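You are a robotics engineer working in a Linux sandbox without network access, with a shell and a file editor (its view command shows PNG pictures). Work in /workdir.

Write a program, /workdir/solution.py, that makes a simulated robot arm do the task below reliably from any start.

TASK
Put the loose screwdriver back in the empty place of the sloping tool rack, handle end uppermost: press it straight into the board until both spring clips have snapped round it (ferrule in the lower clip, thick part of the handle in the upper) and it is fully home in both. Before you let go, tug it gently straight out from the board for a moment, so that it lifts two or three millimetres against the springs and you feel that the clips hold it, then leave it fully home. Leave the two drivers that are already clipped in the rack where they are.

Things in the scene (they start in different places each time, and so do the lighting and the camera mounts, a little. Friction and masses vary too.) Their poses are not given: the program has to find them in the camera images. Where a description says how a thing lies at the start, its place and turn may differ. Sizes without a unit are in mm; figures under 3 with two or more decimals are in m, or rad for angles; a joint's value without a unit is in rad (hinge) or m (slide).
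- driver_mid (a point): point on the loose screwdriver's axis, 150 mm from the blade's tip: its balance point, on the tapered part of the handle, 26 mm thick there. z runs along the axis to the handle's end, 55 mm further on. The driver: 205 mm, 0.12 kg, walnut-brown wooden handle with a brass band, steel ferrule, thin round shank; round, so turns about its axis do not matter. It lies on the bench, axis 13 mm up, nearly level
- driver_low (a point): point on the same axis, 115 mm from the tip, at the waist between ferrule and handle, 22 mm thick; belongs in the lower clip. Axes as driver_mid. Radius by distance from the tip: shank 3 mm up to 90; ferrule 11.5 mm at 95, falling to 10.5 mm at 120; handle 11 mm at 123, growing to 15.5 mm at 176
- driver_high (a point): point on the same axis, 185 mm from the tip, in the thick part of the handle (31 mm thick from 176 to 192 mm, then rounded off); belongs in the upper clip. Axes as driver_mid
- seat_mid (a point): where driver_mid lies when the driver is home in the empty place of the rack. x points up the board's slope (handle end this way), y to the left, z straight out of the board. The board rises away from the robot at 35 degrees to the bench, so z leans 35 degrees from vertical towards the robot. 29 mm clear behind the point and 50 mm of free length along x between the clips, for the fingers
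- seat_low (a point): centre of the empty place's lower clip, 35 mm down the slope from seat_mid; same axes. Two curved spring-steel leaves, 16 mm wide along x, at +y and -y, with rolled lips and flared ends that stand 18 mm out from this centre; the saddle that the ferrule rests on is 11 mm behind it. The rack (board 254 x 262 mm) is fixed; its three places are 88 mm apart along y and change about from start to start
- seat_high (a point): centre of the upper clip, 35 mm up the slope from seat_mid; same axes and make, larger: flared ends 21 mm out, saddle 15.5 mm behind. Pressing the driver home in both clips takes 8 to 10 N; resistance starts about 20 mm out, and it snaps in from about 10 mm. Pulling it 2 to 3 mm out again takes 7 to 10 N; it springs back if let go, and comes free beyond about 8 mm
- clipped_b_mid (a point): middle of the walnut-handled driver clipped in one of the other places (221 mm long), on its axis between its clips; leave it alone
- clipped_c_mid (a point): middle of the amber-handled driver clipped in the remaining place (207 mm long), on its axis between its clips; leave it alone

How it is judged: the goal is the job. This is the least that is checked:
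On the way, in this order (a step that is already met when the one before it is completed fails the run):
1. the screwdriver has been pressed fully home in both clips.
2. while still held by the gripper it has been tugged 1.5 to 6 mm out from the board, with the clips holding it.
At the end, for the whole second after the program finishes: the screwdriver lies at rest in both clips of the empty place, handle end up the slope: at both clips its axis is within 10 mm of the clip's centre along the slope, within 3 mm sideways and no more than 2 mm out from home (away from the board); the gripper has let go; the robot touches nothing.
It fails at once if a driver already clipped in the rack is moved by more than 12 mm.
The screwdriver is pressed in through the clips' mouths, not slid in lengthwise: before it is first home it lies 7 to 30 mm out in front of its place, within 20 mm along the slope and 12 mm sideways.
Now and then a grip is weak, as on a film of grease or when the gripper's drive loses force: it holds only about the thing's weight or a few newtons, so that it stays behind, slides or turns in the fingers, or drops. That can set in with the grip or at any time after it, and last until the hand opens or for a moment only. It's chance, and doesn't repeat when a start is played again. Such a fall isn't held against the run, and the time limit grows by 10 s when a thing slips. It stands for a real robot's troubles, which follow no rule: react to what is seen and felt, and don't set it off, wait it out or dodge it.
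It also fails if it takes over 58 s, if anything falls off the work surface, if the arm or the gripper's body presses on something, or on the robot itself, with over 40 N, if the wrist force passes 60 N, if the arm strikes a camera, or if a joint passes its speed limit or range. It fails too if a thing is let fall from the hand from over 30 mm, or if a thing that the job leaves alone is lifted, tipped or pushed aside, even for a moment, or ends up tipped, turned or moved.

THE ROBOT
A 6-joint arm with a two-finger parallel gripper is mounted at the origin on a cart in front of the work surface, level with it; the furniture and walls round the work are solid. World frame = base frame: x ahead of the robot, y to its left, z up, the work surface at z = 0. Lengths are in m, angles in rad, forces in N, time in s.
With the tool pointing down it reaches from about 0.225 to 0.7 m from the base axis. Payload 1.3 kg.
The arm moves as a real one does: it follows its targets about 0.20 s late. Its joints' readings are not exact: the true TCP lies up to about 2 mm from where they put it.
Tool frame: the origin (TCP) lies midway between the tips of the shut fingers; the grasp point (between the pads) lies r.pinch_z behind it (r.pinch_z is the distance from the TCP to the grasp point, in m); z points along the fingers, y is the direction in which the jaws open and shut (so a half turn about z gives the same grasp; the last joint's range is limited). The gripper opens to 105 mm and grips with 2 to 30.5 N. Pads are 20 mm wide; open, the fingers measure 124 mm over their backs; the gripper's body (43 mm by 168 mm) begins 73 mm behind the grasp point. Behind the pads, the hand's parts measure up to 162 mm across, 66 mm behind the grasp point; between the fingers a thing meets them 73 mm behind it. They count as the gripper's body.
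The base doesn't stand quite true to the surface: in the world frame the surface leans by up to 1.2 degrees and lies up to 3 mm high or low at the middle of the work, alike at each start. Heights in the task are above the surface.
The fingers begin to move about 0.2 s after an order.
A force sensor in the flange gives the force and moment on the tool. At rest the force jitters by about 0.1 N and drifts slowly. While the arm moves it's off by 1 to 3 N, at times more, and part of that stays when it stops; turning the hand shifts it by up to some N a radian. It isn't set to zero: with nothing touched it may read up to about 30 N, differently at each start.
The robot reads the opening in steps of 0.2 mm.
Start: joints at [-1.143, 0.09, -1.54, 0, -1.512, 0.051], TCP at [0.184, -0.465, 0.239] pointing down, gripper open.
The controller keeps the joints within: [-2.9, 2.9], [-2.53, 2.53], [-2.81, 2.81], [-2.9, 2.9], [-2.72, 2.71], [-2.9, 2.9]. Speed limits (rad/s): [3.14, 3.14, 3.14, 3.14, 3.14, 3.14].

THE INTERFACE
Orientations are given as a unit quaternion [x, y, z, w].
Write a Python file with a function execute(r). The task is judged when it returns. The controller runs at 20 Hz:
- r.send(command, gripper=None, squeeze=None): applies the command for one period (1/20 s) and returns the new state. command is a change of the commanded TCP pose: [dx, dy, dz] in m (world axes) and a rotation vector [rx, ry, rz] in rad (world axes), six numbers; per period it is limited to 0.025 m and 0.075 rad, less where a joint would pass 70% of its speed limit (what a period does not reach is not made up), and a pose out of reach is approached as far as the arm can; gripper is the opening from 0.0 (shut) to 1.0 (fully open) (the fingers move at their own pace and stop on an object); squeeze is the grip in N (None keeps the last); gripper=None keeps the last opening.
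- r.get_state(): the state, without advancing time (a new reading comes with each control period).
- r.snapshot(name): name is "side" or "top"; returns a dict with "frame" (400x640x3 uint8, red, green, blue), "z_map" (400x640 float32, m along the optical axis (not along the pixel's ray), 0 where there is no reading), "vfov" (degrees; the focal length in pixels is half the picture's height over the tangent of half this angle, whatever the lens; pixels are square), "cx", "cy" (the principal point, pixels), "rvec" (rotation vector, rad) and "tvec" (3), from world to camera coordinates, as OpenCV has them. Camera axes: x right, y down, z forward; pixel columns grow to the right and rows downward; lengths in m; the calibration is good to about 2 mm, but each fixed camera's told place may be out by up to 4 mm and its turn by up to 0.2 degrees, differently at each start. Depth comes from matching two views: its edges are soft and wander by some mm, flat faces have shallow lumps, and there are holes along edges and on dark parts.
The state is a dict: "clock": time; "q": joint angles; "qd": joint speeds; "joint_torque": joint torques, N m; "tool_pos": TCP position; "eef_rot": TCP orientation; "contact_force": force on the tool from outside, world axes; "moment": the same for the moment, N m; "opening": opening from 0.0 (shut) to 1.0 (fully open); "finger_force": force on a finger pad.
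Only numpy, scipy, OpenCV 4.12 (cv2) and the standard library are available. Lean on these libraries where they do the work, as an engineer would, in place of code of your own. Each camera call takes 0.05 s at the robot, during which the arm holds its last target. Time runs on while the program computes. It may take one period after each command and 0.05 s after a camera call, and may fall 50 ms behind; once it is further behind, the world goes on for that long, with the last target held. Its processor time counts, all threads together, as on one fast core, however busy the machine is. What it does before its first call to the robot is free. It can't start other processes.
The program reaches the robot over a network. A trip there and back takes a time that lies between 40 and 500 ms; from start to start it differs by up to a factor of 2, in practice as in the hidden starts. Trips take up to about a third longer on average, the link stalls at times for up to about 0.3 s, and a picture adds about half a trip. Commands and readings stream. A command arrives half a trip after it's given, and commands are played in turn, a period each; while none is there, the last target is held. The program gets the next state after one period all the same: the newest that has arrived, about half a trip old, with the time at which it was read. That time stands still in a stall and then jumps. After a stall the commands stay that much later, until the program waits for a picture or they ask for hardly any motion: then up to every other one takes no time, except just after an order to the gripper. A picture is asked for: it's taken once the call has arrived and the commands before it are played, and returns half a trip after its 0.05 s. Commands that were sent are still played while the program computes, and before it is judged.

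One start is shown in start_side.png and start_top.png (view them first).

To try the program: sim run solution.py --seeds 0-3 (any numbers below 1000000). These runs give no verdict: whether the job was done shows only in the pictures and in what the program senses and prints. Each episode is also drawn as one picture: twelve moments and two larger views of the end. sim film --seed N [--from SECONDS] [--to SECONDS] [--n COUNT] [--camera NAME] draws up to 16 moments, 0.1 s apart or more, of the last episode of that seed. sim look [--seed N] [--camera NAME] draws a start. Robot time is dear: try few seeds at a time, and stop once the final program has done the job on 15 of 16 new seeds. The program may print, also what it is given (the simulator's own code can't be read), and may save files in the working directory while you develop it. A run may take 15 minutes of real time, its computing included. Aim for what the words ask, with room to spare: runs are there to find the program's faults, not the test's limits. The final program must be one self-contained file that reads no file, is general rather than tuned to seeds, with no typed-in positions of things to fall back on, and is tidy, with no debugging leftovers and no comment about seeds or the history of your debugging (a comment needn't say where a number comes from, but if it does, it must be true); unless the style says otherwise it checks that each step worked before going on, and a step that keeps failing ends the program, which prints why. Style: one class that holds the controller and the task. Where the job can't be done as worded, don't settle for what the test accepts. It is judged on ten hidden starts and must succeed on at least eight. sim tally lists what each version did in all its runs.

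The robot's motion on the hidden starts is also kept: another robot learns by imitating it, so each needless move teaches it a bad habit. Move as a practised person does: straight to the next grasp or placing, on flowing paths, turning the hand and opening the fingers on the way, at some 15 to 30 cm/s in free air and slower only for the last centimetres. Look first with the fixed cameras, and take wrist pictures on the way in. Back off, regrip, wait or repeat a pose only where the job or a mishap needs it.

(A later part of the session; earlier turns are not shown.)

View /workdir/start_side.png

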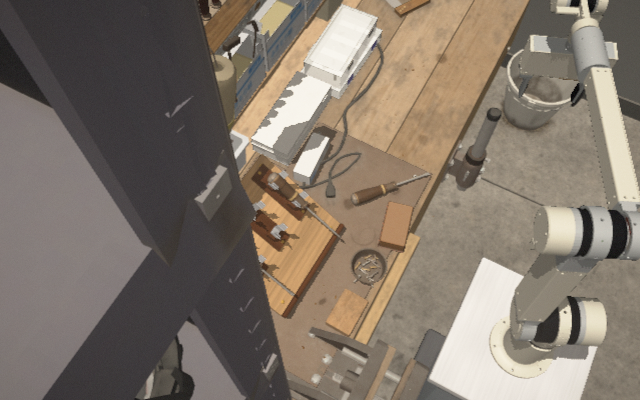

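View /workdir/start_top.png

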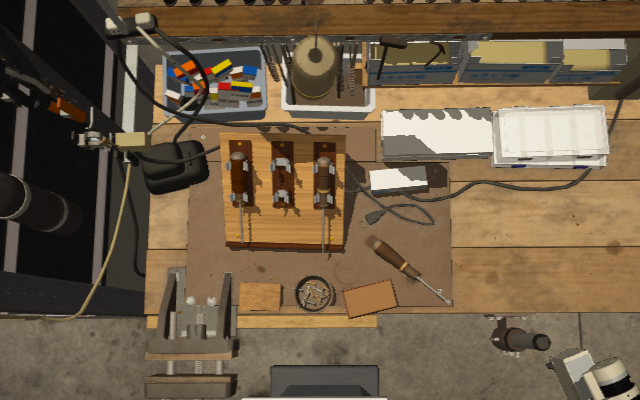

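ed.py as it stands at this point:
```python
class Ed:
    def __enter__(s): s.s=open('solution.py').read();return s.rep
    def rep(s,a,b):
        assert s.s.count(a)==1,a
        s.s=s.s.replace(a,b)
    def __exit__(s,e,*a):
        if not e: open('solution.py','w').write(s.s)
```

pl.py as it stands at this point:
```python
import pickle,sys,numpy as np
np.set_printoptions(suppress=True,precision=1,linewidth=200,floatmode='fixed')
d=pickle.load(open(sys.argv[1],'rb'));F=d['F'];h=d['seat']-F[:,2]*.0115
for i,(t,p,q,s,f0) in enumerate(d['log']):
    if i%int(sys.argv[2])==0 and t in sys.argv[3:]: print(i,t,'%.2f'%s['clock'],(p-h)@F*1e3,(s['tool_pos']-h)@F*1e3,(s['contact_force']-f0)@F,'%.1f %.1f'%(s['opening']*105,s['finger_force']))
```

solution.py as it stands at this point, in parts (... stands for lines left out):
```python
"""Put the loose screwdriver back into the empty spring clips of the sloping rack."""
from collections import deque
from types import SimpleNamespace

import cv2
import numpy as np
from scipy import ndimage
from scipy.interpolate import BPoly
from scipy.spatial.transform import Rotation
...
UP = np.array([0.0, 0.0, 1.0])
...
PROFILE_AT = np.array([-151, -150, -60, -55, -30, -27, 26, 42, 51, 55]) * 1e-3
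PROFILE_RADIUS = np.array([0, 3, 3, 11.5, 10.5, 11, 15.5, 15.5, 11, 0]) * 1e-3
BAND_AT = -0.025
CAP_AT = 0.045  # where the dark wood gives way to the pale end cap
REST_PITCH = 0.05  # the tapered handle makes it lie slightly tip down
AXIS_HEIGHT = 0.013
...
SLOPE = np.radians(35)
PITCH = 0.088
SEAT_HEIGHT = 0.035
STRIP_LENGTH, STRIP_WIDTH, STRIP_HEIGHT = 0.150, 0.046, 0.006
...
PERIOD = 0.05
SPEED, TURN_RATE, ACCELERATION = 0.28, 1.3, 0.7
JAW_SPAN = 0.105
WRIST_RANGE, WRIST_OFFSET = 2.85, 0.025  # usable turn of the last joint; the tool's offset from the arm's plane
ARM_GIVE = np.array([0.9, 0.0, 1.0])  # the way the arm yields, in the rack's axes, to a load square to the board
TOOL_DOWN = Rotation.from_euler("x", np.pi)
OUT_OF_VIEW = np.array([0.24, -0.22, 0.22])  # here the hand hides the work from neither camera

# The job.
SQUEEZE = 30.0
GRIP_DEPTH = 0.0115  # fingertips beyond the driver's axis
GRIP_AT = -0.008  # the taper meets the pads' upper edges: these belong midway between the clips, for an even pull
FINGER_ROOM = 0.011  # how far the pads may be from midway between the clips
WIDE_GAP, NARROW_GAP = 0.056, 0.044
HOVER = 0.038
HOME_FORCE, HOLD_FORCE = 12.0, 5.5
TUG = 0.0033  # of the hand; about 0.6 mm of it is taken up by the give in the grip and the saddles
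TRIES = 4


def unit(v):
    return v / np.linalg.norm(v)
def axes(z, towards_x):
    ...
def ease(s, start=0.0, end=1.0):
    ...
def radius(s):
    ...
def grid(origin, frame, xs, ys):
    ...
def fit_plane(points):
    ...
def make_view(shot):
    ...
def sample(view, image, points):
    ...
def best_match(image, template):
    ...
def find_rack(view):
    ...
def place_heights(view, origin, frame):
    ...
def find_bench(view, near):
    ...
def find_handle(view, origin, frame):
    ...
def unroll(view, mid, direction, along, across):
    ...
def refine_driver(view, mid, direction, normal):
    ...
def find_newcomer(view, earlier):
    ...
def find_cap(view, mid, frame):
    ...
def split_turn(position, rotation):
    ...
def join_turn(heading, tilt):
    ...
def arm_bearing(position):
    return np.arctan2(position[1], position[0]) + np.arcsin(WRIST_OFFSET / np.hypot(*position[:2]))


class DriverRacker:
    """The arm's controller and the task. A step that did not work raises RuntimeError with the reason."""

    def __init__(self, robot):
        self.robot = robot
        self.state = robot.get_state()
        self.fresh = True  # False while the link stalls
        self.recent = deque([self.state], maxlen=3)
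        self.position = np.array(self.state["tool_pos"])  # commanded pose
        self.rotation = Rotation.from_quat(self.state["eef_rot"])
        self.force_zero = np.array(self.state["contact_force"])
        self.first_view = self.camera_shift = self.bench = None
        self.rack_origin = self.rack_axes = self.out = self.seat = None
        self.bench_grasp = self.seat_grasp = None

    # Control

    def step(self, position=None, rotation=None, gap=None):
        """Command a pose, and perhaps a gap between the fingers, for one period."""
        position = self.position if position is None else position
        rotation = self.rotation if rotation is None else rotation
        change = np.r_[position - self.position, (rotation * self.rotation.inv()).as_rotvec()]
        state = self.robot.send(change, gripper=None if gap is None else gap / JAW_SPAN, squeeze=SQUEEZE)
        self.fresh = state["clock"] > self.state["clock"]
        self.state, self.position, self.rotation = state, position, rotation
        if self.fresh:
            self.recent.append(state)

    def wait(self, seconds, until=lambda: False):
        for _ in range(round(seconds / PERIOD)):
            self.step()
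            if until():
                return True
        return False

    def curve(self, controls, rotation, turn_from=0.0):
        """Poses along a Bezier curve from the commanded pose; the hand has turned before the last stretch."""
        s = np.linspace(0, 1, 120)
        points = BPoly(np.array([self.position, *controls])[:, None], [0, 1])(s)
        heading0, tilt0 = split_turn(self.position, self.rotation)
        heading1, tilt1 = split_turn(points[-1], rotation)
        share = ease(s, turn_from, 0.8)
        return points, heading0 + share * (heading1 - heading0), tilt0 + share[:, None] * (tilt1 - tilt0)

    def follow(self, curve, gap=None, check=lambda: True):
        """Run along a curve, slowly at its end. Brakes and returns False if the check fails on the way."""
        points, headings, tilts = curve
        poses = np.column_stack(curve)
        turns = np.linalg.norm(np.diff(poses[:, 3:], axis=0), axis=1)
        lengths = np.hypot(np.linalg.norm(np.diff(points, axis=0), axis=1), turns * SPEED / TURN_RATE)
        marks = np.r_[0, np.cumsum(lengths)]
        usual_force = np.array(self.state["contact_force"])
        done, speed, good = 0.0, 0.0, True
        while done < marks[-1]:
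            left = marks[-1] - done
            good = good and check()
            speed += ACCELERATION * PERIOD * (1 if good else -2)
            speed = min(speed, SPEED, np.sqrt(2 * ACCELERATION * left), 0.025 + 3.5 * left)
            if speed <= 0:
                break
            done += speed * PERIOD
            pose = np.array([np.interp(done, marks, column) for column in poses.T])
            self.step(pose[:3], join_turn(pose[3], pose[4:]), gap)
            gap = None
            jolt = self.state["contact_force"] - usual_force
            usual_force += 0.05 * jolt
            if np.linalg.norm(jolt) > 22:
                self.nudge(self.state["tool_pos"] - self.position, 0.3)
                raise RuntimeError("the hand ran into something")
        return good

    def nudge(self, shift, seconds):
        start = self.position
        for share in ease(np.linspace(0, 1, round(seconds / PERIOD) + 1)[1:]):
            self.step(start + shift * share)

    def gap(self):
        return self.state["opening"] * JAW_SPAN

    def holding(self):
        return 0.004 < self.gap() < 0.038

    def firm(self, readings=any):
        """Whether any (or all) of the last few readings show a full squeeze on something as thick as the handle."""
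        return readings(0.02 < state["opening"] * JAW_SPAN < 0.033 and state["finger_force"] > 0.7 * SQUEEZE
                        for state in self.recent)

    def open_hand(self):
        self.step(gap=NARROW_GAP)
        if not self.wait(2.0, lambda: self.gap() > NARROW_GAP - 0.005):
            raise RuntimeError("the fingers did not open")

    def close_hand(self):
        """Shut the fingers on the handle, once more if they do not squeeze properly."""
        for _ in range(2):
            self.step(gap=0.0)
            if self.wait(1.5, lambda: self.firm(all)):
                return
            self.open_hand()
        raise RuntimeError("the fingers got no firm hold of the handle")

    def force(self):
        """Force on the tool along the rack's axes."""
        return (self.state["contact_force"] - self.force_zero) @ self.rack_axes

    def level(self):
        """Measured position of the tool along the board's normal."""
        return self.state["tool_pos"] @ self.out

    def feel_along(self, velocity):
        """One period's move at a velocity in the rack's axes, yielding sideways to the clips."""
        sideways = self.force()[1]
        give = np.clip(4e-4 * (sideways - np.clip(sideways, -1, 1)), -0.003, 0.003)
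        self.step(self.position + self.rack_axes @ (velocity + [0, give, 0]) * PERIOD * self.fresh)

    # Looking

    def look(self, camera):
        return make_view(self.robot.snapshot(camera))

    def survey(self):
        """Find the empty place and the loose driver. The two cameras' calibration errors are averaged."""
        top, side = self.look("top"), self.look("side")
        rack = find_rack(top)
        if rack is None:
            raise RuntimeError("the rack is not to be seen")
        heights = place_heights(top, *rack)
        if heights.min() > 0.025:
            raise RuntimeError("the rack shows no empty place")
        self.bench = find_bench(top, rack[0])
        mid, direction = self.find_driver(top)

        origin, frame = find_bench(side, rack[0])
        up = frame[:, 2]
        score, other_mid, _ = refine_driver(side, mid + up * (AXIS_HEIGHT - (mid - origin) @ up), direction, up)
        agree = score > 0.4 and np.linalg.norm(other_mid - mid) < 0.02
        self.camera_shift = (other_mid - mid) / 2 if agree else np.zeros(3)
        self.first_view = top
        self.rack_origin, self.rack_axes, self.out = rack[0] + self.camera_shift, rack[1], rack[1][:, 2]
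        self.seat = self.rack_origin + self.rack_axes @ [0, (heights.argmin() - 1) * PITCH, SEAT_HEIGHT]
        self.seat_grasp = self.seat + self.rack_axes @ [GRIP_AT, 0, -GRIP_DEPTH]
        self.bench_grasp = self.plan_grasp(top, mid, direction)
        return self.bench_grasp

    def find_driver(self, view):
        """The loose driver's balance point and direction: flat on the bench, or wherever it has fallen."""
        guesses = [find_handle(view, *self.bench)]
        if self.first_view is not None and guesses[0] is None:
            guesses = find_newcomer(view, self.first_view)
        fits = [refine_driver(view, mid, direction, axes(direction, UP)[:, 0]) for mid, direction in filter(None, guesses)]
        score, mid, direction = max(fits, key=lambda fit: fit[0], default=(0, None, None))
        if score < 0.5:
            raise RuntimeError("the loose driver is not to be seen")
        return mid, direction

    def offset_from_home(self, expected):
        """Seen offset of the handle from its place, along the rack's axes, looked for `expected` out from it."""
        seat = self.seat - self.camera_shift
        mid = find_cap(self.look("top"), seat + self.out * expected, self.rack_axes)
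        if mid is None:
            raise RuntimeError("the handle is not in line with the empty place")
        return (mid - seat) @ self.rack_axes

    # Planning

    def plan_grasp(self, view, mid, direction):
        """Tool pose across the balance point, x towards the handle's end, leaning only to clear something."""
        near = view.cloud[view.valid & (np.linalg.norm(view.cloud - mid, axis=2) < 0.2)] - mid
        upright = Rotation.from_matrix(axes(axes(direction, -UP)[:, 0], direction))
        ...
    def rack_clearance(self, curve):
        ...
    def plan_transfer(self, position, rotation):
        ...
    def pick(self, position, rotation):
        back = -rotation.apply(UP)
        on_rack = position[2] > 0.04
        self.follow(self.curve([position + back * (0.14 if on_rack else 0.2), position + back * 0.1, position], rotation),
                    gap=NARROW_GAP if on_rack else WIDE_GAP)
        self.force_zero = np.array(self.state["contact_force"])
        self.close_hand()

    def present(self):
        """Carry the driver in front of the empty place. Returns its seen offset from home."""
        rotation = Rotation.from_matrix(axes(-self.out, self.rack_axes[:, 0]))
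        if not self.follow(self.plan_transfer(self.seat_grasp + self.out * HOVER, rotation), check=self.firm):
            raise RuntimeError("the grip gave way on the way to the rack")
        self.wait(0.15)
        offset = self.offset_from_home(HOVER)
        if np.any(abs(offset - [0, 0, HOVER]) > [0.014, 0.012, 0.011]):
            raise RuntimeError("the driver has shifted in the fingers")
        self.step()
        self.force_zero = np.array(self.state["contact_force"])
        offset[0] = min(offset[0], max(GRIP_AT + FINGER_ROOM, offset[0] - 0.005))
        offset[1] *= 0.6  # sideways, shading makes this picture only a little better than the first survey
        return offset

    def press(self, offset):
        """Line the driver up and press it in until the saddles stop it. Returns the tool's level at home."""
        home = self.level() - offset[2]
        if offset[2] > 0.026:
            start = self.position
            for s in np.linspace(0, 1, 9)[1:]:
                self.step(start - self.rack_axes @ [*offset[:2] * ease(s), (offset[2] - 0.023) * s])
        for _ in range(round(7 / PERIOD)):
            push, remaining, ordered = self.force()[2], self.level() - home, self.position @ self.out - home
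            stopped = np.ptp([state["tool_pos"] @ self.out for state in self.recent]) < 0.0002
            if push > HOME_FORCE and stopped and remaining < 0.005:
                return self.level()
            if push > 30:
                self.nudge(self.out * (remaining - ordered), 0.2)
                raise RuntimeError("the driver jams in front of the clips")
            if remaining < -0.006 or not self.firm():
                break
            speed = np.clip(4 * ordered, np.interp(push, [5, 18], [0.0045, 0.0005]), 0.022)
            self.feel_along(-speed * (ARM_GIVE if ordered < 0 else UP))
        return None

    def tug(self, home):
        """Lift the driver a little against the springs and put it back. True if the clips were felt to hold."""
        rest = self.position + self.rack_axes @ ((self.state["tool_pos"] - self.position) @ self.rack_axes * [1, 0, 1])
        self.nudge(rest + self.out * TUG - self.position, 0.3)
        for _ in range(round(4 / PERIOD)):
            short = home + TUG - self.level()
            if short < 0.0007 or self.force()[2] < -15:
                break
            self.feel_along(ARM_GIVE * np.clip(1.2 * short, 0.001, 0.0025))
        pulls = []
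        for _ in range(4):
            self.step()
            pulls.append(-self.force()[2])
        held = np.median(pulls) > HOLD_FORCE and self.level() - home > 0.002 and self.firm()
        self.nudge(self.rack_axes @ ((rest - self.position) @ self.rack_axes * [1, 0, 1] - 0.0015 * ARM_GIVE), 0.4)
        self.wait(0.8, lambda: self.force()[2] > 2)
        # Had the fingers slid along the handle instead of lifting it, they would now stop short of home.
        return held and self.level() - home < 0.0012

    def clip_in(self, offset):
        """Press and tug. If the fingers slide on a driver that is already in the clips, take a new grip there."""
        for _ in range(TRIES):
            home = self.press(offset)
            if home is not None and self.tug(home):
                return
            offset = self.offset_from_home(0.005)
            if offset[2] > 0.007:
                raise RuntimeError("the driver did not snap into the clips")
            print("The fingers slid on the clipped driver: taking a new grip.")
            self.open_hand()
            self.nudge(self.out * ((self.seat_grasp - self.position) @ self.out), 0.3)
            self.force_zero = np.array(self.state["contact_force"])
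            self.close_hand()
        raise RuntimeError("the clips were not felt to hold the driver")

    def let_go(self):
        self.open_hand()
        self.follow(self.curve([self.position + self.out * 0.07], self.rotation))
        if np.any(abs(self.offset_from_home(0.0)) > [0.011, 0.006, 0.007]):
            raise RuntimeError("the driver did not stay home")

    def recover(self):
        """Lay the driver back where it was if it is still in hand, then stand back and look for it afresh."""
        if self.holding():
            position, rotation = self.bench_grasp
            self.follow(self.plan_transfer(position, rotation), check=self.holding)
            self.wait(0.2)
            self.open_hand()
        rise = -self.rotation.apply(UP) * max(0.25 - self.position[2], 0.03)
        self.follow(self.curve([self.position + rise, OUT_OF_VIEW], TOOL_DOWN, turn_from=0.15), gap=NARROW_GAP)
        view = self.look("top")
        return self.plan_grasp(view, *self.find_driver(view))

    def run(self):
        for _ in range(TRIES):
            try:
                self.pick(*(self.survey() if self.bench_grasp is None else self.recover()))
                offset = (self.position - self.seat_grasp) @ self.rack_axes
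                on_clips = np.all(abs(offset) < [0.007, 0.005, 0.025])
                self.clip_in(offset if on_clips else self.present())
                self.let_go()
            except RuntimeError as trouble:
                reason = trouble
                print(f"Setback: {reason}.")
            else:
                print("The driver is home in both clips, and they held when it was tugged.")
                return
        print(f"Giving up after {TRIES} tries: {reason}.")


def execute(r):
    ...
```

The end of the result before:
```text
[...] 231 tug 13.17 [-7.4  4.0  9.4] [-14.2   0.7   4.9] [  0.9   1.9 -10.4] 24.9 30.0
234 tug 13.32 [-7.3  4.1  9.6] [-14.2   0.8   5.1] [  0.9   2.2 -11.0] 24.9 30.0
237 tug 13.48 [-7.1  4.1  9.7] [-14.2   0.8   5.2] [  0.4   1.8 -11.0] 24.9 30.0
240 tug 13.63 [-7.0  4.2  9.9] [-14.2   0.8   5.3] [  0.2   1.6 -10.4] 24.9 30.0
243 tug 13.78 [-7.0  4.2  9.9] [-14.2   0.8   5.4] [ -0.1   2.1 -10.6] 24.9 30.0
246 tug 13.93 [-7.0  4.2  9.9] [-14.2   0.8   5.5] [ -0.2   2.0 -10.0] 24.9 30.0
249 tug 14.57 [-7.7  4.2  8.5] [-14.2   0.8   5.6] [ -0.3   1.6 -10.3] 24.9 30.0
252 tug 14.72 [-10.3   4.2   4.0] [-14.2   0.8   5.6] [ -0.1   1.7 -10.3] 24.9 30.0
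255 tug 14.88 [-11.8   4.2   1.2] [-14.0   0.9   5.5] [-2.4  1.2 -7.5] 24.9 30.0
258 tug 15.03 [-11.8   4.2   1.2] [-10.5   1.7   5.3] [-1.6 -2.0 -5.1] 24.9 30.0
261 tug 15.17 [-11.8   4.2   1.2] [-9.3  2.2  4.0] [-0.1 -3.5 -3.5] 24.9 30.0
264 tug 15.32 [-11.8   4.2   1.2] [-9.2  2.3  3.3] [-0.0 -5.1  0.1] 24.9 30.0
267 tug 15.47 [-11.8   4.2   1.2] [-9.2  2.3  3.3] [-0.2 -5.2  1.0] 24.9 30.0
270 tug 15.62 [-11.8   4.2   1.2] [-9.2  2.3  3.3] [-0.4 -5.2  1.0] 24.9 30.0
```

```bash
cd /workdir; cat > idn.py <<'E'
import pickle,numpy as np,glob,cv2
from scipy.spatial.transform import Rotation as Ro
from scipy.optimize import least_squares
np.set_printoptions(suppress=True,precision=3,linewidth=200)
D={f[7:-4]:pickle.load(open(f,'rb')) for f in glob.glob('data/r_*')}
S=[l[3] for d in D.values() for l in d['log'][:130:5]]
Q=np.array([s['q'] for s in S]);P=np.array([s['tool_pos'] for s in S]);R=Ro.from_quat([s['eef_rot'] for s in S])
import itertools
best=[]
for s2,s3,s4,s5,s6 in itertools.product((1,-1),repeat=5):
    ax=np.array([[0,0,1],[0,s2,0],[0,s3,0],[0,0,s4],[0,s5,0],[0,0,s6]],float);r=Ro.identity(len(Q))
    for j in range(6): r=r*Ro.from_rotvec(Q[:,j,None]*ax[j])
    e=r.inv()*R;best.append(((e*e.mean().inv()).magnitude().mean(),ax,e.mean()))
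err,ax,R0=min(best,key=lambda b:b[0]);print(err,ax.sum(1))
def fk(q,L):
    r=Ro.identity(len(q));p=0
    for j in range(6): r=r*Ro.from_rotvec(q[:,j,None]*ax[j]);p=p+r.apply(L[j])
    return p,r*R0
sol=least_squares(lambda x:np.r_[(fk(Q,x.reshape(6,3))[0]-P).ravel(),x*1e-4],np.zeros(18));L=sol.x.reshape(6,3);print(L,np.std(sol.fun))
ims=[]
for k in('7511','6124','4754','7073'):
    d=D[k];lg=[l for l in d['log'] if l[0] in('press','tug')][:135];q=lg[60][3]['q'];p0,r0=fk(q[None],L);p1,r1=fk(q+np.eye(6)*1e-5,L)
    J=np.c_[p1-p0,(r1*r0[0].inv()).as_rotvec()].T*1e5
    if k=='7511':print(d['F'].T@J[:3])
    qc=np.array([np.linalg.solve(J,np.r_[l[1]-p0[0],(Ro.from_quat(l[2])*r0[0].inv()).as_rotvec()]) for l in lg]);qm=np.array([l[3]['q']-q for l in lg]);T=np.array([J[:3].T@(l[3]['contact_force']-l[4]) for l in lg])
    row=[]
    for j in(0,1,2,4):
        im=np.full((260,420,3),255,np.uint8);im[130]=200;im[0]=0;im[:,0]=0;m=qm[60,j]
        for y,c in(((qc[:,j]-m)*5000,(255,0,0)),((qm[:,j]-m)*5000,(0,150,0)),(T[:,j]*12,(0,0,255))):
            cv2.polylines(im,[np.int32(np.c_[np.arange(len(y))*3,130-y])],False,c,1,16)
        row.append(im)
    ims.append(np.hstack(row))
cv2.imwrite('pics/T.png',np.vstack(ims))
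E
python3 idn.py
```

View /workdir/pics/T.png

```text
3.1187387908421095e-16 [ 1.  1. -1.  1. -1.  1.]
[[ 0.     0.003  0.223]
 [ 0.     0.003  0.329]
 [-0.     0.003  0.235]
 [ 0.    -0.018  0.235]
 [ 0.    -0.018  0.142]
 [-0.    -0.     0.142]] 1.6665194162684194e-06
[[-0.206 -0.4    0.608 -0.156  0.169 -0.   ]
 [ 0.556 -0.062  0.244  0.081  0.229 -0.   ]
 [ 0.128 -0.447  0.268 -0.023  0.002 -0.   ]]
```

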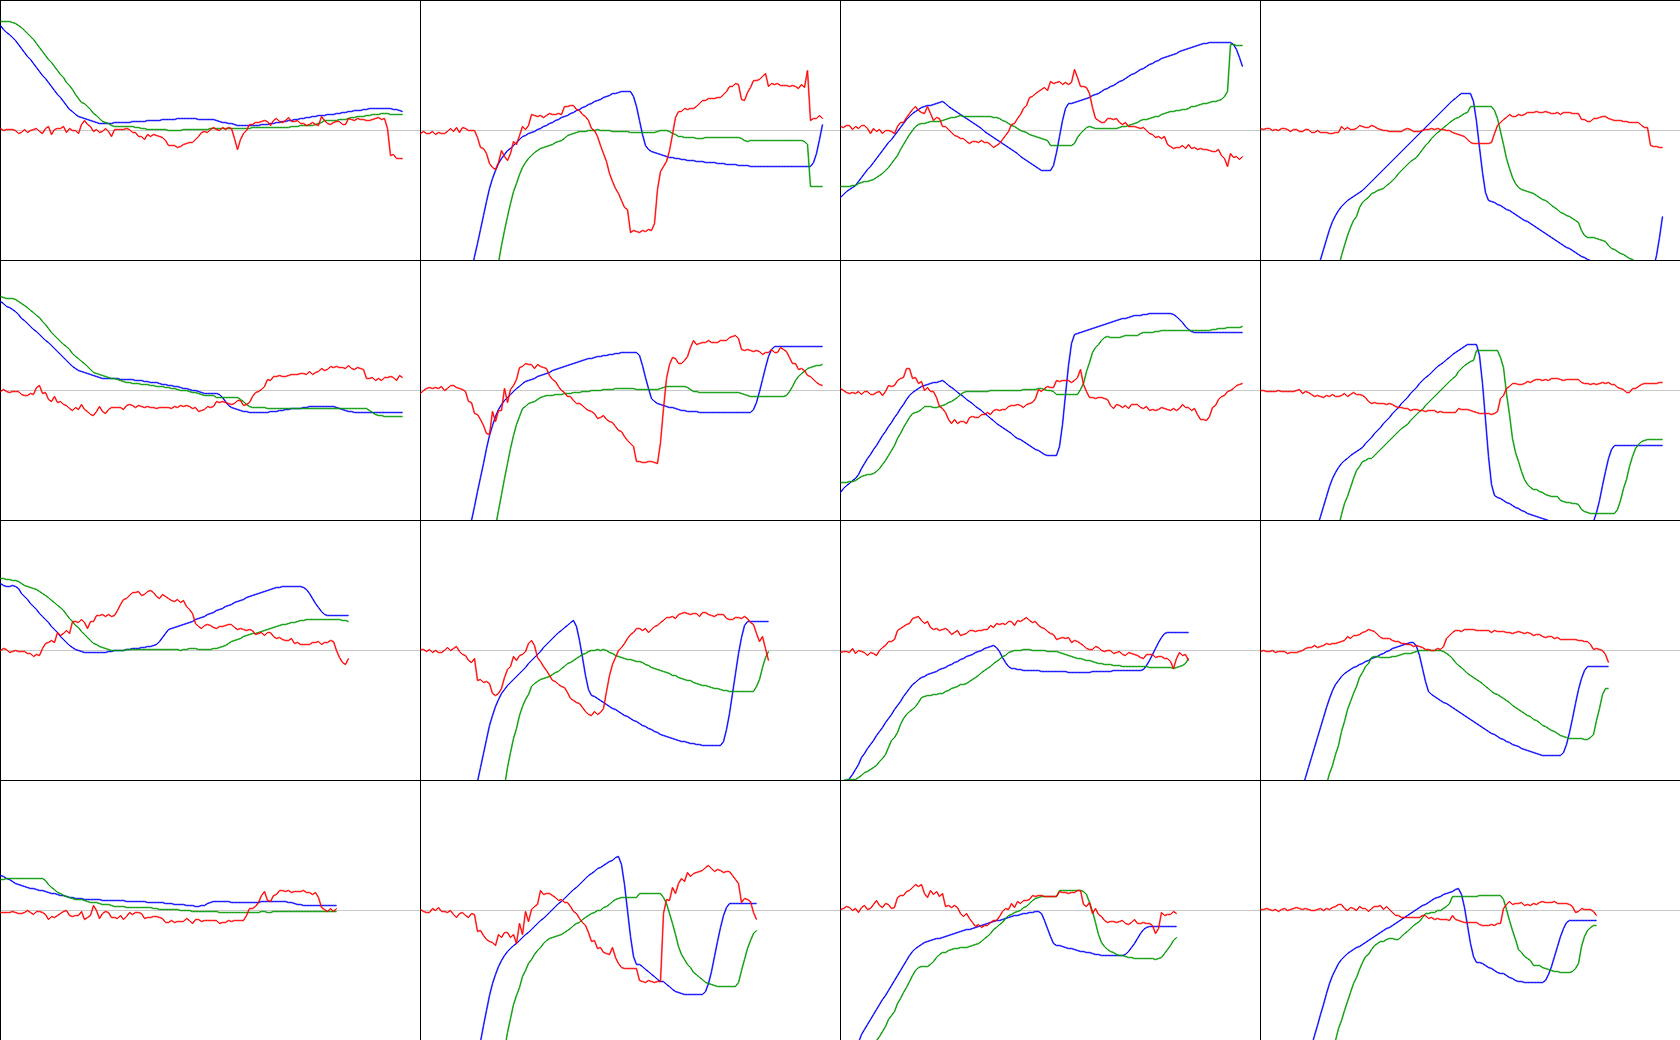

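```bash
cd /workdir; python3 - <<'E'
s=open('idn.py').read();exec(s[:s.index("ims=[]")])
from scipy.signal import lfilter
K=[]
for k,d in D.items():
    idx=[i for i,l in enumerate(d['log']) if l[0] in('press','tug')];idx=[i for n,i in enumerate(idx) if i==idx[0]+n][:115]
    if k in('7511','6124','5693','3675'): idx=idx[:66]
    lg=[d['log'][i] for i in idx];q=lg[-1][3]['q'];p0,r0=fk(q[None],L);p1,r1=fk(q+np.eye(6)*1e-5,L)
    J=np.c_[p1-p0,(r1*r0[0].inv()).as_rotvec()].T*1e5
    toq=lambda p,r:np.linalg.solve(J,np.r_[p-p0[0],(Ro.from_quat(r)*r0[0].inv()).as_rotvec()])
    qc=np.array([toq(l[1],l[2]) for l in lg]);qm=np.array([toq(l[3]['tool_pos'],l[3]['eef_rot']) for l in lg]);T=np.array([J[:3].T@(l[3]['contact_force']-l[4]) for l in lg])
    best=[]
    for dl in np.arange(2,10,.5):
        n=np.arange(len(qc));c=np.array([np.interp(n-dl,n,x) for x in qc.T]).T;c=lfilter([.4],[1,-.6],c-c[0],axis=0)+c[0];o=[];res=0
        for j in(0,1,2,3,4):
            A=np.c_[T[:,j],np.ones(len(n))][22:];x,r=np.linalg.lstsq(A,(qm-c)[22:,j])[:2];o.append(x*1e3);res+=r[0]*(j<3)
        best.append((res,dl,np.array(o)))
    res,dl,o=min(best,key=lambda b:b[0]);K.append(o[:,0]);c=np.r_[o[:,0],0];C=d['F'].T@J[:3]@np.diag(c)@J[:3].T@d['F']
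    print(k,dl,'mrad/Nm',o[:,0],'bias',d['F'].T@J[:3,:5]@o[:,1],'C',C[2],'%.2f'%(np.sqrt(res/len(n)/3)*1e3))
print(np.median(K,0))
E
```

```text
3.1187387908421095e-16 [ 1.  1. -1.  1. -1.  1.]
[[ 0.     0.003  0.223]
 [ 0.     0.003  0.329]
 [-0.     0.003  0.235]
 [ 0.    -0.018  0.235]
 [ 0.    -0.018  0.142]
 [-0.    -0.     0.142]] 1.6665194162684194e-06
3822 7.5 mrad/Nm [1.578 1.719 0.102 2.19  2.356] bias [-0.363 -3.77  -2.649] C [0.302 0.09  0.336] 1.11
4343 7.0 mrad/Nm [ 1.207  1.703 -0.478  1.065  3.053] bias [ 0.532 -3.259 -1.087] C [0.214 0.031 0.28 ] 1.42
5190 6.5 mrad/Nm [-0.025  0.351  0.845  1.263  1.867] bias [ 0.317 -0.331  0.156] C [0.211 0.022 0.125] 1.48
4754 9.0 mrad/Nm [ 1.577  1.771 -0.055  4.302  1.966] bias [ 0.459 -4.034 -2.74 ] C [0.297 0.132 0.374] 1.36
4550 6.5 mrad/Nm [1.637 1.173 0.648 2.702 1.703] bias [-0.857  2.939 -2.   ] C [ 0.332 -0.055  0.29 ] 1.03
3675 5.5 mrad/Nm [1.24  1.022 1.724 2.811 1.779] bias [ 2.066 -1.275  0.678] C [0.464 0.188 0.34 ] 1.53
7073 9.0 mrad/Nm [-0.181  0.601  1.892  1.389  1.796] bias [ 1.395 -0.684 -0.074] C [0.43  0.036 0.232] 2.05
4383 7.0 mrad/Nm [1.739 1.14  0.405 2.44  2.288] bias [ 0.879 -3.117 -1.426] C [0.267 0.162 0.305] 1.40
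4731 6.5 mrad/Nm [-0.486  0.726  1.894  2.382  1.126] bias [ 1.512 -0.497  0.712] C [0.467 0.056 0.273] 1.31
7511 5.5 mrad/Nm [0.955 0.504 0.595 1.473 1.791] bias [ 1.56  -0.363  1.13 ] C [0.168 0.119 0.16 ] 0.88
4947 7.5 mrad/Nm [ 1.117  1.803 -0.329  1.866  3.682] bias [-0.368 -3.083 -1.377] C [0.262 0.009 0.325] 1.48
7460 6.5 mrad/Nm [-0.953  1.098  1.102  1.476  1.917] bias [ 0.303 -0.565 -0.142] C [0.389 0.017 0.285] 1.20
5693 6.0 mrad/Nm [-1.821  0.347  0.003  1.574  2.224] bias [0.528 1.396 0.388] C [ 0.062 -0.04   0.052] 1.25
6124 6.0 mrad/Nm [0.307 0.777 0.563 1.29  1.439] bias [3.164 0.275 1.784] C [0.241 0.061 0.202] 1.85
[1.036 1.06  0.579 1.72  1.892]
```

```bash
cd /workdir; python3 - <<'E'
s=open('solution.py').read()
a=s.index("    def present(self):");b=s.index("    def recover(self):")
s=s[:a]+'''    def present(self):
        """Carry the driver to the clips' mouths and line it up. Returns the tool position expected at home."""
        rotation = Rotation.from_matrix(axes(-self.out, self.rack_axes[:, 0]))
        if not self.follow(self.plan_transfer(self.seat_grasp + self.out * HOVER, rotation), check=self.firm):
            raise RuntimeError("the grip gave way on the way to the rack")
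        self.wait(0.15)
        along, sideways, out = self.see_handle(HOVER, tolerance=[0.016, 0.013, 0.012])
        self.step()
        self.force_zero = np.array(self.state["contact_force"])
        along = np.clip(along, GRIP_AT - FINGER_ROOM, GRIP_AT + FINGER_ROOM)
        sideways *= 0.6  # here shading makes this picture only a little better than the survey
        start = self.position
        for s in np.linspace(0, 1, 9)[1:]:
            self.step(start - self.rack_axes @ [along * ease(s), sideways * ease(s), (out - MOUTH) * s])
        return self.position - self.out * MOUTH

    def press(self, home, force=HOME_FORCE):
        """Press in until the saddles push back, near the level `home`. Returns the level found, or None."""
        strongest = 0.0
        for _ in range(round(7 / PERIOD)):
            push, remaining, ordered = self.force()[2], self.level() - home, self.position @ self.out - home
            stopped = abs(self.rise_rate()) < 0.002 and remaining < 0.006
            if stopped and push > force:
                return self.level()
            if push > 28:
                self.nudge(self.out * (remaining - ordered), 0.2)
                break
            # Passing home without having felt the clips means that the driver is sliding in the fingers.
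            strongest = max(strongest, push)
            if remaining < (-0.011 if strongest > 6.5 else -0.005) or not self.firm():
                break
            speed = np.clip(4 * (ordered + 0.001), np.interp(push, [5, 18], [0.005, 0.001]), 0.022)
            self.feel_along(-speed * (ARM_GIVE if stopped and push > 0 else UP))
        return None

    def tug(self, home):
        """Lift the driver a little against the springs and put it back. True if the clips were felt to hold."""
        def towards_rest(offset):
            return self.rack_axes @ ((rest - self.position) @ self.rack_axes * [1, 0, 1] + offset)

        rest, begun = np.array(self.state["tool_pos"]), len(self.readings)
        self.nudge(towards_rest([0, 0, TUG]), 0.3)
        # The arm yields, so the command has to lead. It turns back early, because the readings come late.
        for _ in range(round(2.5 / PERIOD)):
            if self.level() - home + np.clip(0.45 * self.rise_rate(), 0, 0.0012) > TUG or self.force()[2] < -15:
                break
            self.feel_along(ARM_GIVE * 0.004 * (self.position @ self.out - home < 0.009))
        self.nudge(towards_rest(-0.002 * ARM_GIVE), 0.45)
        back = self.press(home, force=2.0)

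        levels = np.array([state["tool_pos"] @ self.out for state in self.readings[begun:]])
        pulls = np.array([(self.force_zero - state["contact_force"]) @ self.out for state in self.readings[begun:]])
        last_of_lift = (levels > levels.max() - 0.001) & (np.arange(len(levels)) <= levels.argmax())
        # Had the fingers slid over the handle instead of lifting it, they would now stop short of home.
        return (back is not None and abs(back - home) < 0.0015 and levels.max() - back > 0.002
                and np.median(pulls[last_of_lift]) > HOLD_FORCE)

    def clip_in(self, position):
        """Press and tug. If the fingers slide on a driver that is already in the clips, take a new grip there."""
        for _ in range(TRIES):
            home = self.press(position @ self.out)
            if home is not None and self.tug(home):
                return
            self.see_handle(0.0)
            print("The driver is in the clips but was not felt to hold: taking a new grip.")
            self.open_hand()
            position = position + self.out * ((self.seat_grasp - position) @ self.out)
            self.nudge(position - self.position, 0.3)
            self.close_hand()
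        raise RuntimeError("the clips were not felt to hold the driver")

    def let_go(self):
        self.open_hand()
        self.follow(self.curve([self.position + self.out * 0.07], self.rotation))
        self.see_handle(0.0)

'''+s[b:]
a=s.index("    def offset_from_home");b=s.index("    # Planning")
s=s[:a]+'''    def see_handle(self, out, tolerance=(0.011, 0.007, 0.007)):
        """Check that the handle is seen so far out from home. Returns its offset from home in the rack's axes."""
        seat = self.seat - self.camera_shift
        mid = find_cap(self.look("top"), seat + self.out * out, self.rack_axes)
        if mid is None or np.any(abs((mid - seat) @ self.rack_axes - [0, 0, out]) > tolerance):
            raise RuntimeError("the driver has shifted in the fingers" if out else "the driver is not home in the clips")
        return (mid - seat) @ self.rack_axes

'''+s[b:]
open('solution.py','w').write(s)
from ed import Ed
with Ed() as rep:
    rep("from collections import deque\n","")
    rep("self.recent = deque([self.state], maxlen=3)","self.readings = [self.state]")
    rep("self.recent.append","self.readings.append")
    rep("for state in self.recent)","for state in self.readings[-3:])")
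    rep("def firm(self, readings=any)","def firm(self, which=any)")
    rep("return readings(0.02","return which(0.02")
    rep("                        for state in self.readings[-3:])","                     for state in self.readings[-3:])")
    rep("    def feel_along",'''    def rise_rate(self):
        earlier, latest = self.readings[-3], self.readings[-1]
        return (latest["tool_pos"] - earlier["tool_pos"]) @ self.out / (latest["clock"] - earlier["clock"])

    def feel_along''')
    rep("GRIP_AT = -0.008  # the taper meets the pads' upper edges: these belong midway between the clips, for an even pull","GRIP_AT = -0.004  # the taper bears on the pads' upper half; gripping a little low loads both clips alike")
    rep("FINGER_ROOM = 0.011","FINGER_ROOM = 0.012")
    rep("HOVER = 0.038\n","HOVER, MOUTH = 0.038, 0.023  # out from home: where the driver is looked at, and where it is about to touch\n")
    rep("self.clip_in(offset if on_clips","self.clip_in(self.position - self.out * offset[2] if on_clips")
s=open('dev.part').read()
s=s.replace("def offset_from_home(s,e):","def see_handle(s,*a,**k):").replace("offset_from_home(e)","see_handle(*a,**k)")
s=s.replace("""    def f(s,*a):
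""","""    def f(s,*a,**k):
        if k: return getattr(DriverRacker,n)(s,*a,**k)
""")
open('dev.part','w').write(s)
E
cat solution.py dev.part > dev.py; sim run dev.py --seeds 11-18 | grep -v -e drawn -e peaks;python3 pl.py data/r_7511.pkl 2 press tug | tail -38
```

```text
seed 11: ran (15.59 s, 0.42 s of it while the program computed)
  printed:
    pick t=3.9 gap 26.5 q6 1.40 tilt 2 F [-0.2  0.5  1.3] at [ 447.5 -227.9   -0.5] shift [7.0 0.5 1.7]
      seen present [-0.0  1.0 35.1]
    press t=9.6 True end [-3.2  0.1  2.6] F [-3.3  5.8 12.4] snap 6.6 maxFy 7.1 gap 26.5
    tug t=12.7 True lift 3.41 pull 9.9 push 15.9 back 0.30 [-0.3 -7.8  2.4]
      seen let_go [ 6.0  2.0 -2.0]
    The driver is home in both clips, and they held when it was tugged.
    data/r_5693.pkl
seed 12: ran (17.06 s, 0.36 s of it while the program computed)
  printed:
    pick t=5.3 gap 26.5 q6 -1.93 tilt 4 F [ 0.3 -0.5  1.3] at [ 496.4 -127.3    0.1] shift [ 1.0 -0.9 -1.3]
      seen present [ 1.0 -1.0 34.5]
    press t=12.1 True end [-1.4  0.5  2.1] F [-3.3 -4.2 12.6] snap 5.8 maxFy 4.2 gap 26.5
    tug t=14.1 True lift 2.66 pull 9.7 push 13.3 back -0.18 [-1.5 -2.9 10.5]
      seen let_go [ 4.5  0.5 -3.9]
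    The driver is home in both clips, and they held when it was tugged.
    data/r_7511.pkl
seed 13: ran (15.87 s, 0.37 s of it while the program computed)
  printed:
    pick t=5.1 gap 26.3 q6 -2.12 tilt 4 F [0.1 1.2 0.1] at [ 521.0 -265.6   -0.1] shift [-0.2  0.4  0.4]
      seen present [ 3.5 -2.0 37.5]
    press t=10.8 True end [-5.4  1.1  2.6] F [-3.9 -0.4 12.2] snap 7.5 maxFy 2.3 gap 26.3
    tug t=13.0 True lift 3.21 pull 9.6 push 13.2 back -0.23 [ 0.4 -4.2 11.8]
      seen let_go [ 5.0  0.5 -2.8]
    The driver is home in both clips, and they held when it was tugged.
    data/r_3675.pkl
seed 14: ran (14.22 s, 0.42 s of it while the program computed)
  printed:
    pick t=4.1 gap 26.8 q6 -0.73 tilt 3 F [-1.0  0.3  1.3] at [ 436.0 -267.4   -4.0] shift [ 2.1 -4.3 -1.4]
      seen present [ 2.0 -2.0 35.5]
    press t=9.2 True end [-2.7  0.3  3.4] F [-2.5  0.7 12.1] snap 6.4 maxFy 1.2 gap 25.3
    tug t=11.3 True lift 2.91 pull 9.1 push 14.4 back -0.19 [-2.4  0.7  9.4]
      seen let_go [ 6.5 -1.0 -1.3]
    The driver is home in both clips, and they held when it was tugged.
    data/r_3691.pkl
seed 15: ran (15.19 s, 0.42 s of it while the program computed)
  printed:
    pick t=4.6 gap 26.3 q6 -1.54 tilt 3 F [ 0.3 -0.7  0.7] at [ 432.8 -211.3   -0.0] shift [ 1.0 -2.8 -3.3]
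      seen present [ 0.5 -2.0 36.5]
    press t=10.0 True end [-3.0  1.2  2.8] F [-4.5  0.7 12.7] snap 6.7 maxFy 3.4 gap 26.3
    tug t=12.4 True lift 2.65 pull 11.0 push 14.4 back -0.16 [-0.5 -3.4 10.1]
      seen let_go [ 4.0  0.5 -3.5]
    The driver is home in both clips, and they held when it was tugged.
    data/r_4234.pkl
seed 16: ran (16.22 s, 0.43 s of it while the program computed)
  printed:
    pick t=3.9 gap 27.5 q6 0.96 tilt 2 F [1.3 0.3 0.4] at [ 462.5 -234.4   -2.3] shift [ 2.6 -1.2 -2.2]
      seen present [-6.5 -4.1 34.2]
    press t=9.6 True end [2.3 3.4 3.1] F [-4.1  6.1 12.1] snap 7.7 maxFy 7.0 gap 27.2
    tug t=13.4 True lift 2.42 pull 10.2 push 14.3 back 0.02 [-0.6 -7.5  8.0]
      seen let_go [ 3.5 -1.0  0.1]
    The driver is home in both clips, and they held when it was tugged.
    data/r_5009.pkl
seed 17: ran (15.19 s, 0.41 s of it while the program computed)
  printed:
    pick t=4.6 gap 26.1 q6 -1.31 tilt 3 F [-0.7  0.1  1.2] at [ 473.9 -262.0   -1.8] shift [ 1.8 -5.4 -0.0]
      seen present [ 3.0 -5.0 37.9]
    press t=9.2 True end [-7.1  4.3  2.9] F [-4.4  7.4 16.9] snap 6.8 maxFy 7.5 gap 26.1
    tug t=12.2 True lift 3.50 pull 10.1 push 18.3 back -0.10 [-1.0 -0.6 10.1]
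      seen let_go [3.5 1.0 0.3]
    The driver is home in both clips, and they held when it was tugged.
    data/r_4112.pkl
seed 18: ran (16.01 s, 0.37 s of it while the program computed)
  printed:
    pick t=5.2 gap 26.8 q6 -1.80 tilt 4 F [ 0.1 -0.4  0.6] at [ 474.9 -213.1   -4.9] shift [ 0.7 -1.9 -0.5]
      seen present [-2.5  0.5 37.1]
    press t=10.9 True end [ 2.2 -0.8  1.4] F [-2.8 -1.5 12.2] snap 6.4 maxFy 1.6 gap 26.8
    tug t=12.9 True lift 5.38 pull 8.5 push 13.9 back -0.13 [-1.4 -2.7  9.5]
      seen let_go [ 7.0  0.5 -3.4]
    The driver is home in both clips, and they held when it was tugged.
    data/r_3547.pkl
8 run
184 press 10.39 [-5.0  0.6  6.7] [-1.9  0.4 16.5] [ 1.3 -1.8  5.8] 26.5 29.9
186 press 10.49 [-5.0  0.6  5.2] [-2.4  0.5 13.8] [ 1.4 -0.7  4.8] 26.5 29.9
188 press 10.59 [-5.0  0.6  4.2] [-3.3  0.6 11.1] [ 1.5 -0.0  3.8] 26.5 29.9
190 press 10.69 [-5.0  0.6  3.6] [-4.8  0.1  8.1] [0.1 0.0 3.5] 26.5 29.9
192 press 10.79 [-5.0  0.6  3.1] [-5.8 -0.2  5.8] [-0.4 -0.2  0.4] 26.5 29.9
194 press 10.89 [-5.0  0.6  2.6] [-6.4 -0.5  4.1] [ 0.4  0.5 -2.3] 26.5 29.9
196 press 10.99 [-5.0  0.6  2.1] [-6.4 -0.5  3.3] [ 0.3  0.6 -3.6] 26.5 29.9
198 press 11.09 [-5.0  0.6  1.6] [-6.2 -0.5  3.0] [-1.4  0.8 -2.0] 26.5 30.0
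200 press 11.19 [-5.0  0.6  1.1] [-6.0 -0.5  2.8] [-2.8  0.1 -0.9] 26.5 30.0
202 press 11.29 [-5.0  0.6  0.6] [-5.3 -0.3  2.7] [-3.0 -0.0 -0.7] 26.5 30.0
204 press 11.39 [-5.2  0.6  0.1] [-4.5 -0.2  2.6] [-3.1 -0.4  1.1] 26.5 30.0
206 press 11.49 [-5.7  0.6 -0.4] [-3.7 -0.1  2.6] [-2.6 -1.3  2.5] 26.5 30.0
208 press 11.59 [-6.1  0.6 -0.9] [-2.9  0.1  2.5] [-1.5 -1.1  4.2] 26.5 30.0
210 press 11.69 [-6.6  0.6 -1.4] [-2.4  0.2  2.4] [-1.9 -1.6  6.4] 26.5 30.0
212 press 11.79 [-7.0  0.5 -1.8] [-2.2  0.2  2.3] [-2.6 -1.7  9.0] 26.5 30.0
214 press 11.89 [-7.3  0.5 -2.2] [-2.0  0.3  2.2] [-3.2 -2.5 10.1] 26.5 30.1
216 press 11.98 [-7.6  0.4 -2.5] [-1.7  0.4  2.2] [-3.0 -3.3 11.4] 26.5 30.1
218 press 12.08 [-7.9  0.3 -2.8] [-1.5  0.5  2.1] [-3.7 -4.1 11.7] 26.5 30.1
220 tug 12.18 [-7.5  0.3 -2.4] [-1.3  0.5  2.1] [-3.3 -4.4 12.7] 26.5 30.1
222 tug 12.29 [-4.7  0.3  1.2] [-1.0  0.6  2.0] [-3.5 -4.4 13.0] 26.5 30.1
224 tug 12.38 [-1.9  0.3  4.8] [-0.7  0.6  2.0] [-3.5 -4.7 12.5] 26.5 30.1
226 tug 12.49 [-1.2  0.2  5.6] [-0.4  0.5  1.9] [-0.3 -3.0  8.8] 26.5 30.0
228 tug 12.59 [-0.8  0.1  6.0] [-0.4  0.4  2.1] [ 1.2 -1.2  1.8] 26.5 29.9
230 tug 12.69 [-0.5  0.1  6.4] [-0.6  0.1  2.6] [ 2.9  0.6 -2.8] 26.5 29.8
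232 tug 12.79 [-0.1  0.1  6.8] [-1.7 -0.5  3.0] [ 1.1  2.1 -3.9] 26.5 29.9
234 tug 12.88 [0.3 0.2 7.2] [-2.0 -0.8  3.5] [ 1.1  3.3 -5.6] 26.5 29.9
236 tug 12.99 [0.4 0.2 7.4] [-2.0 -0.9  4.2] [ 1.1  4.0 -8.4] 26.5 29.9
238 tug 13.09 [0.5 0.3 7.3] [-2.0 -1.0  4.4] [ 1.5  4.3 -8.8] 26.5 29.9
240 tug 13.19 [-0.4  0.3  5.7] [-2.0 -1.0  4.5] [ 1.9  4.5 -9.7] 26.5 29.9
242 tug 13.29 [-1.6  0.3  3.2] [-2.0 -1.0  4.7] [ 0.6  4.9 -8.3] 26.5 29.9
244 tug 13.39 [-2.7  0.3  1.0] [-2.0 -1.1  4.8] [ 0.1  4.5 -6.6] 26.5 29.9
246 tug 13.49 [-3.2  0.3  0.1] [-2.0 -1.0  4.8] [-0.2  4.1 -5.9] 26.5 29.9
248 tug 13.59 [-3.2  0.4 -0.4] [-1.3 -0.7  4.7] [-2.1  2.7 -5.0] 26.5 30.0
250 tug 13.69 [-3.2  0.4 -0.9] [-0.1 -0.2  4.5] [-1.3  0.2 -2.9] 26.5 30.0
252 tug 13.79 [-3.2  0.4 -1.4] [0.3 0.1 3.6] [-0.1 -0.8 -3.3] 26.5 29.9
254 tug 13.89 [-3.2  0.4 -1.9] [0.1 0.2 2.6] [ 0.5 -0.9 -0.9] 26.5 29.9
256 tug 13.99 [-3.2  0.4 -2.4] [0.0 0.2 2.0] [ 0.1 -1.9  4.6] 26.5 30.0
258 tug 14.09 [-3.2  0.4 -2.9] [0.1 0.2 1.9] [-1.5 -2.9 10.5] 26.5 30.0
```

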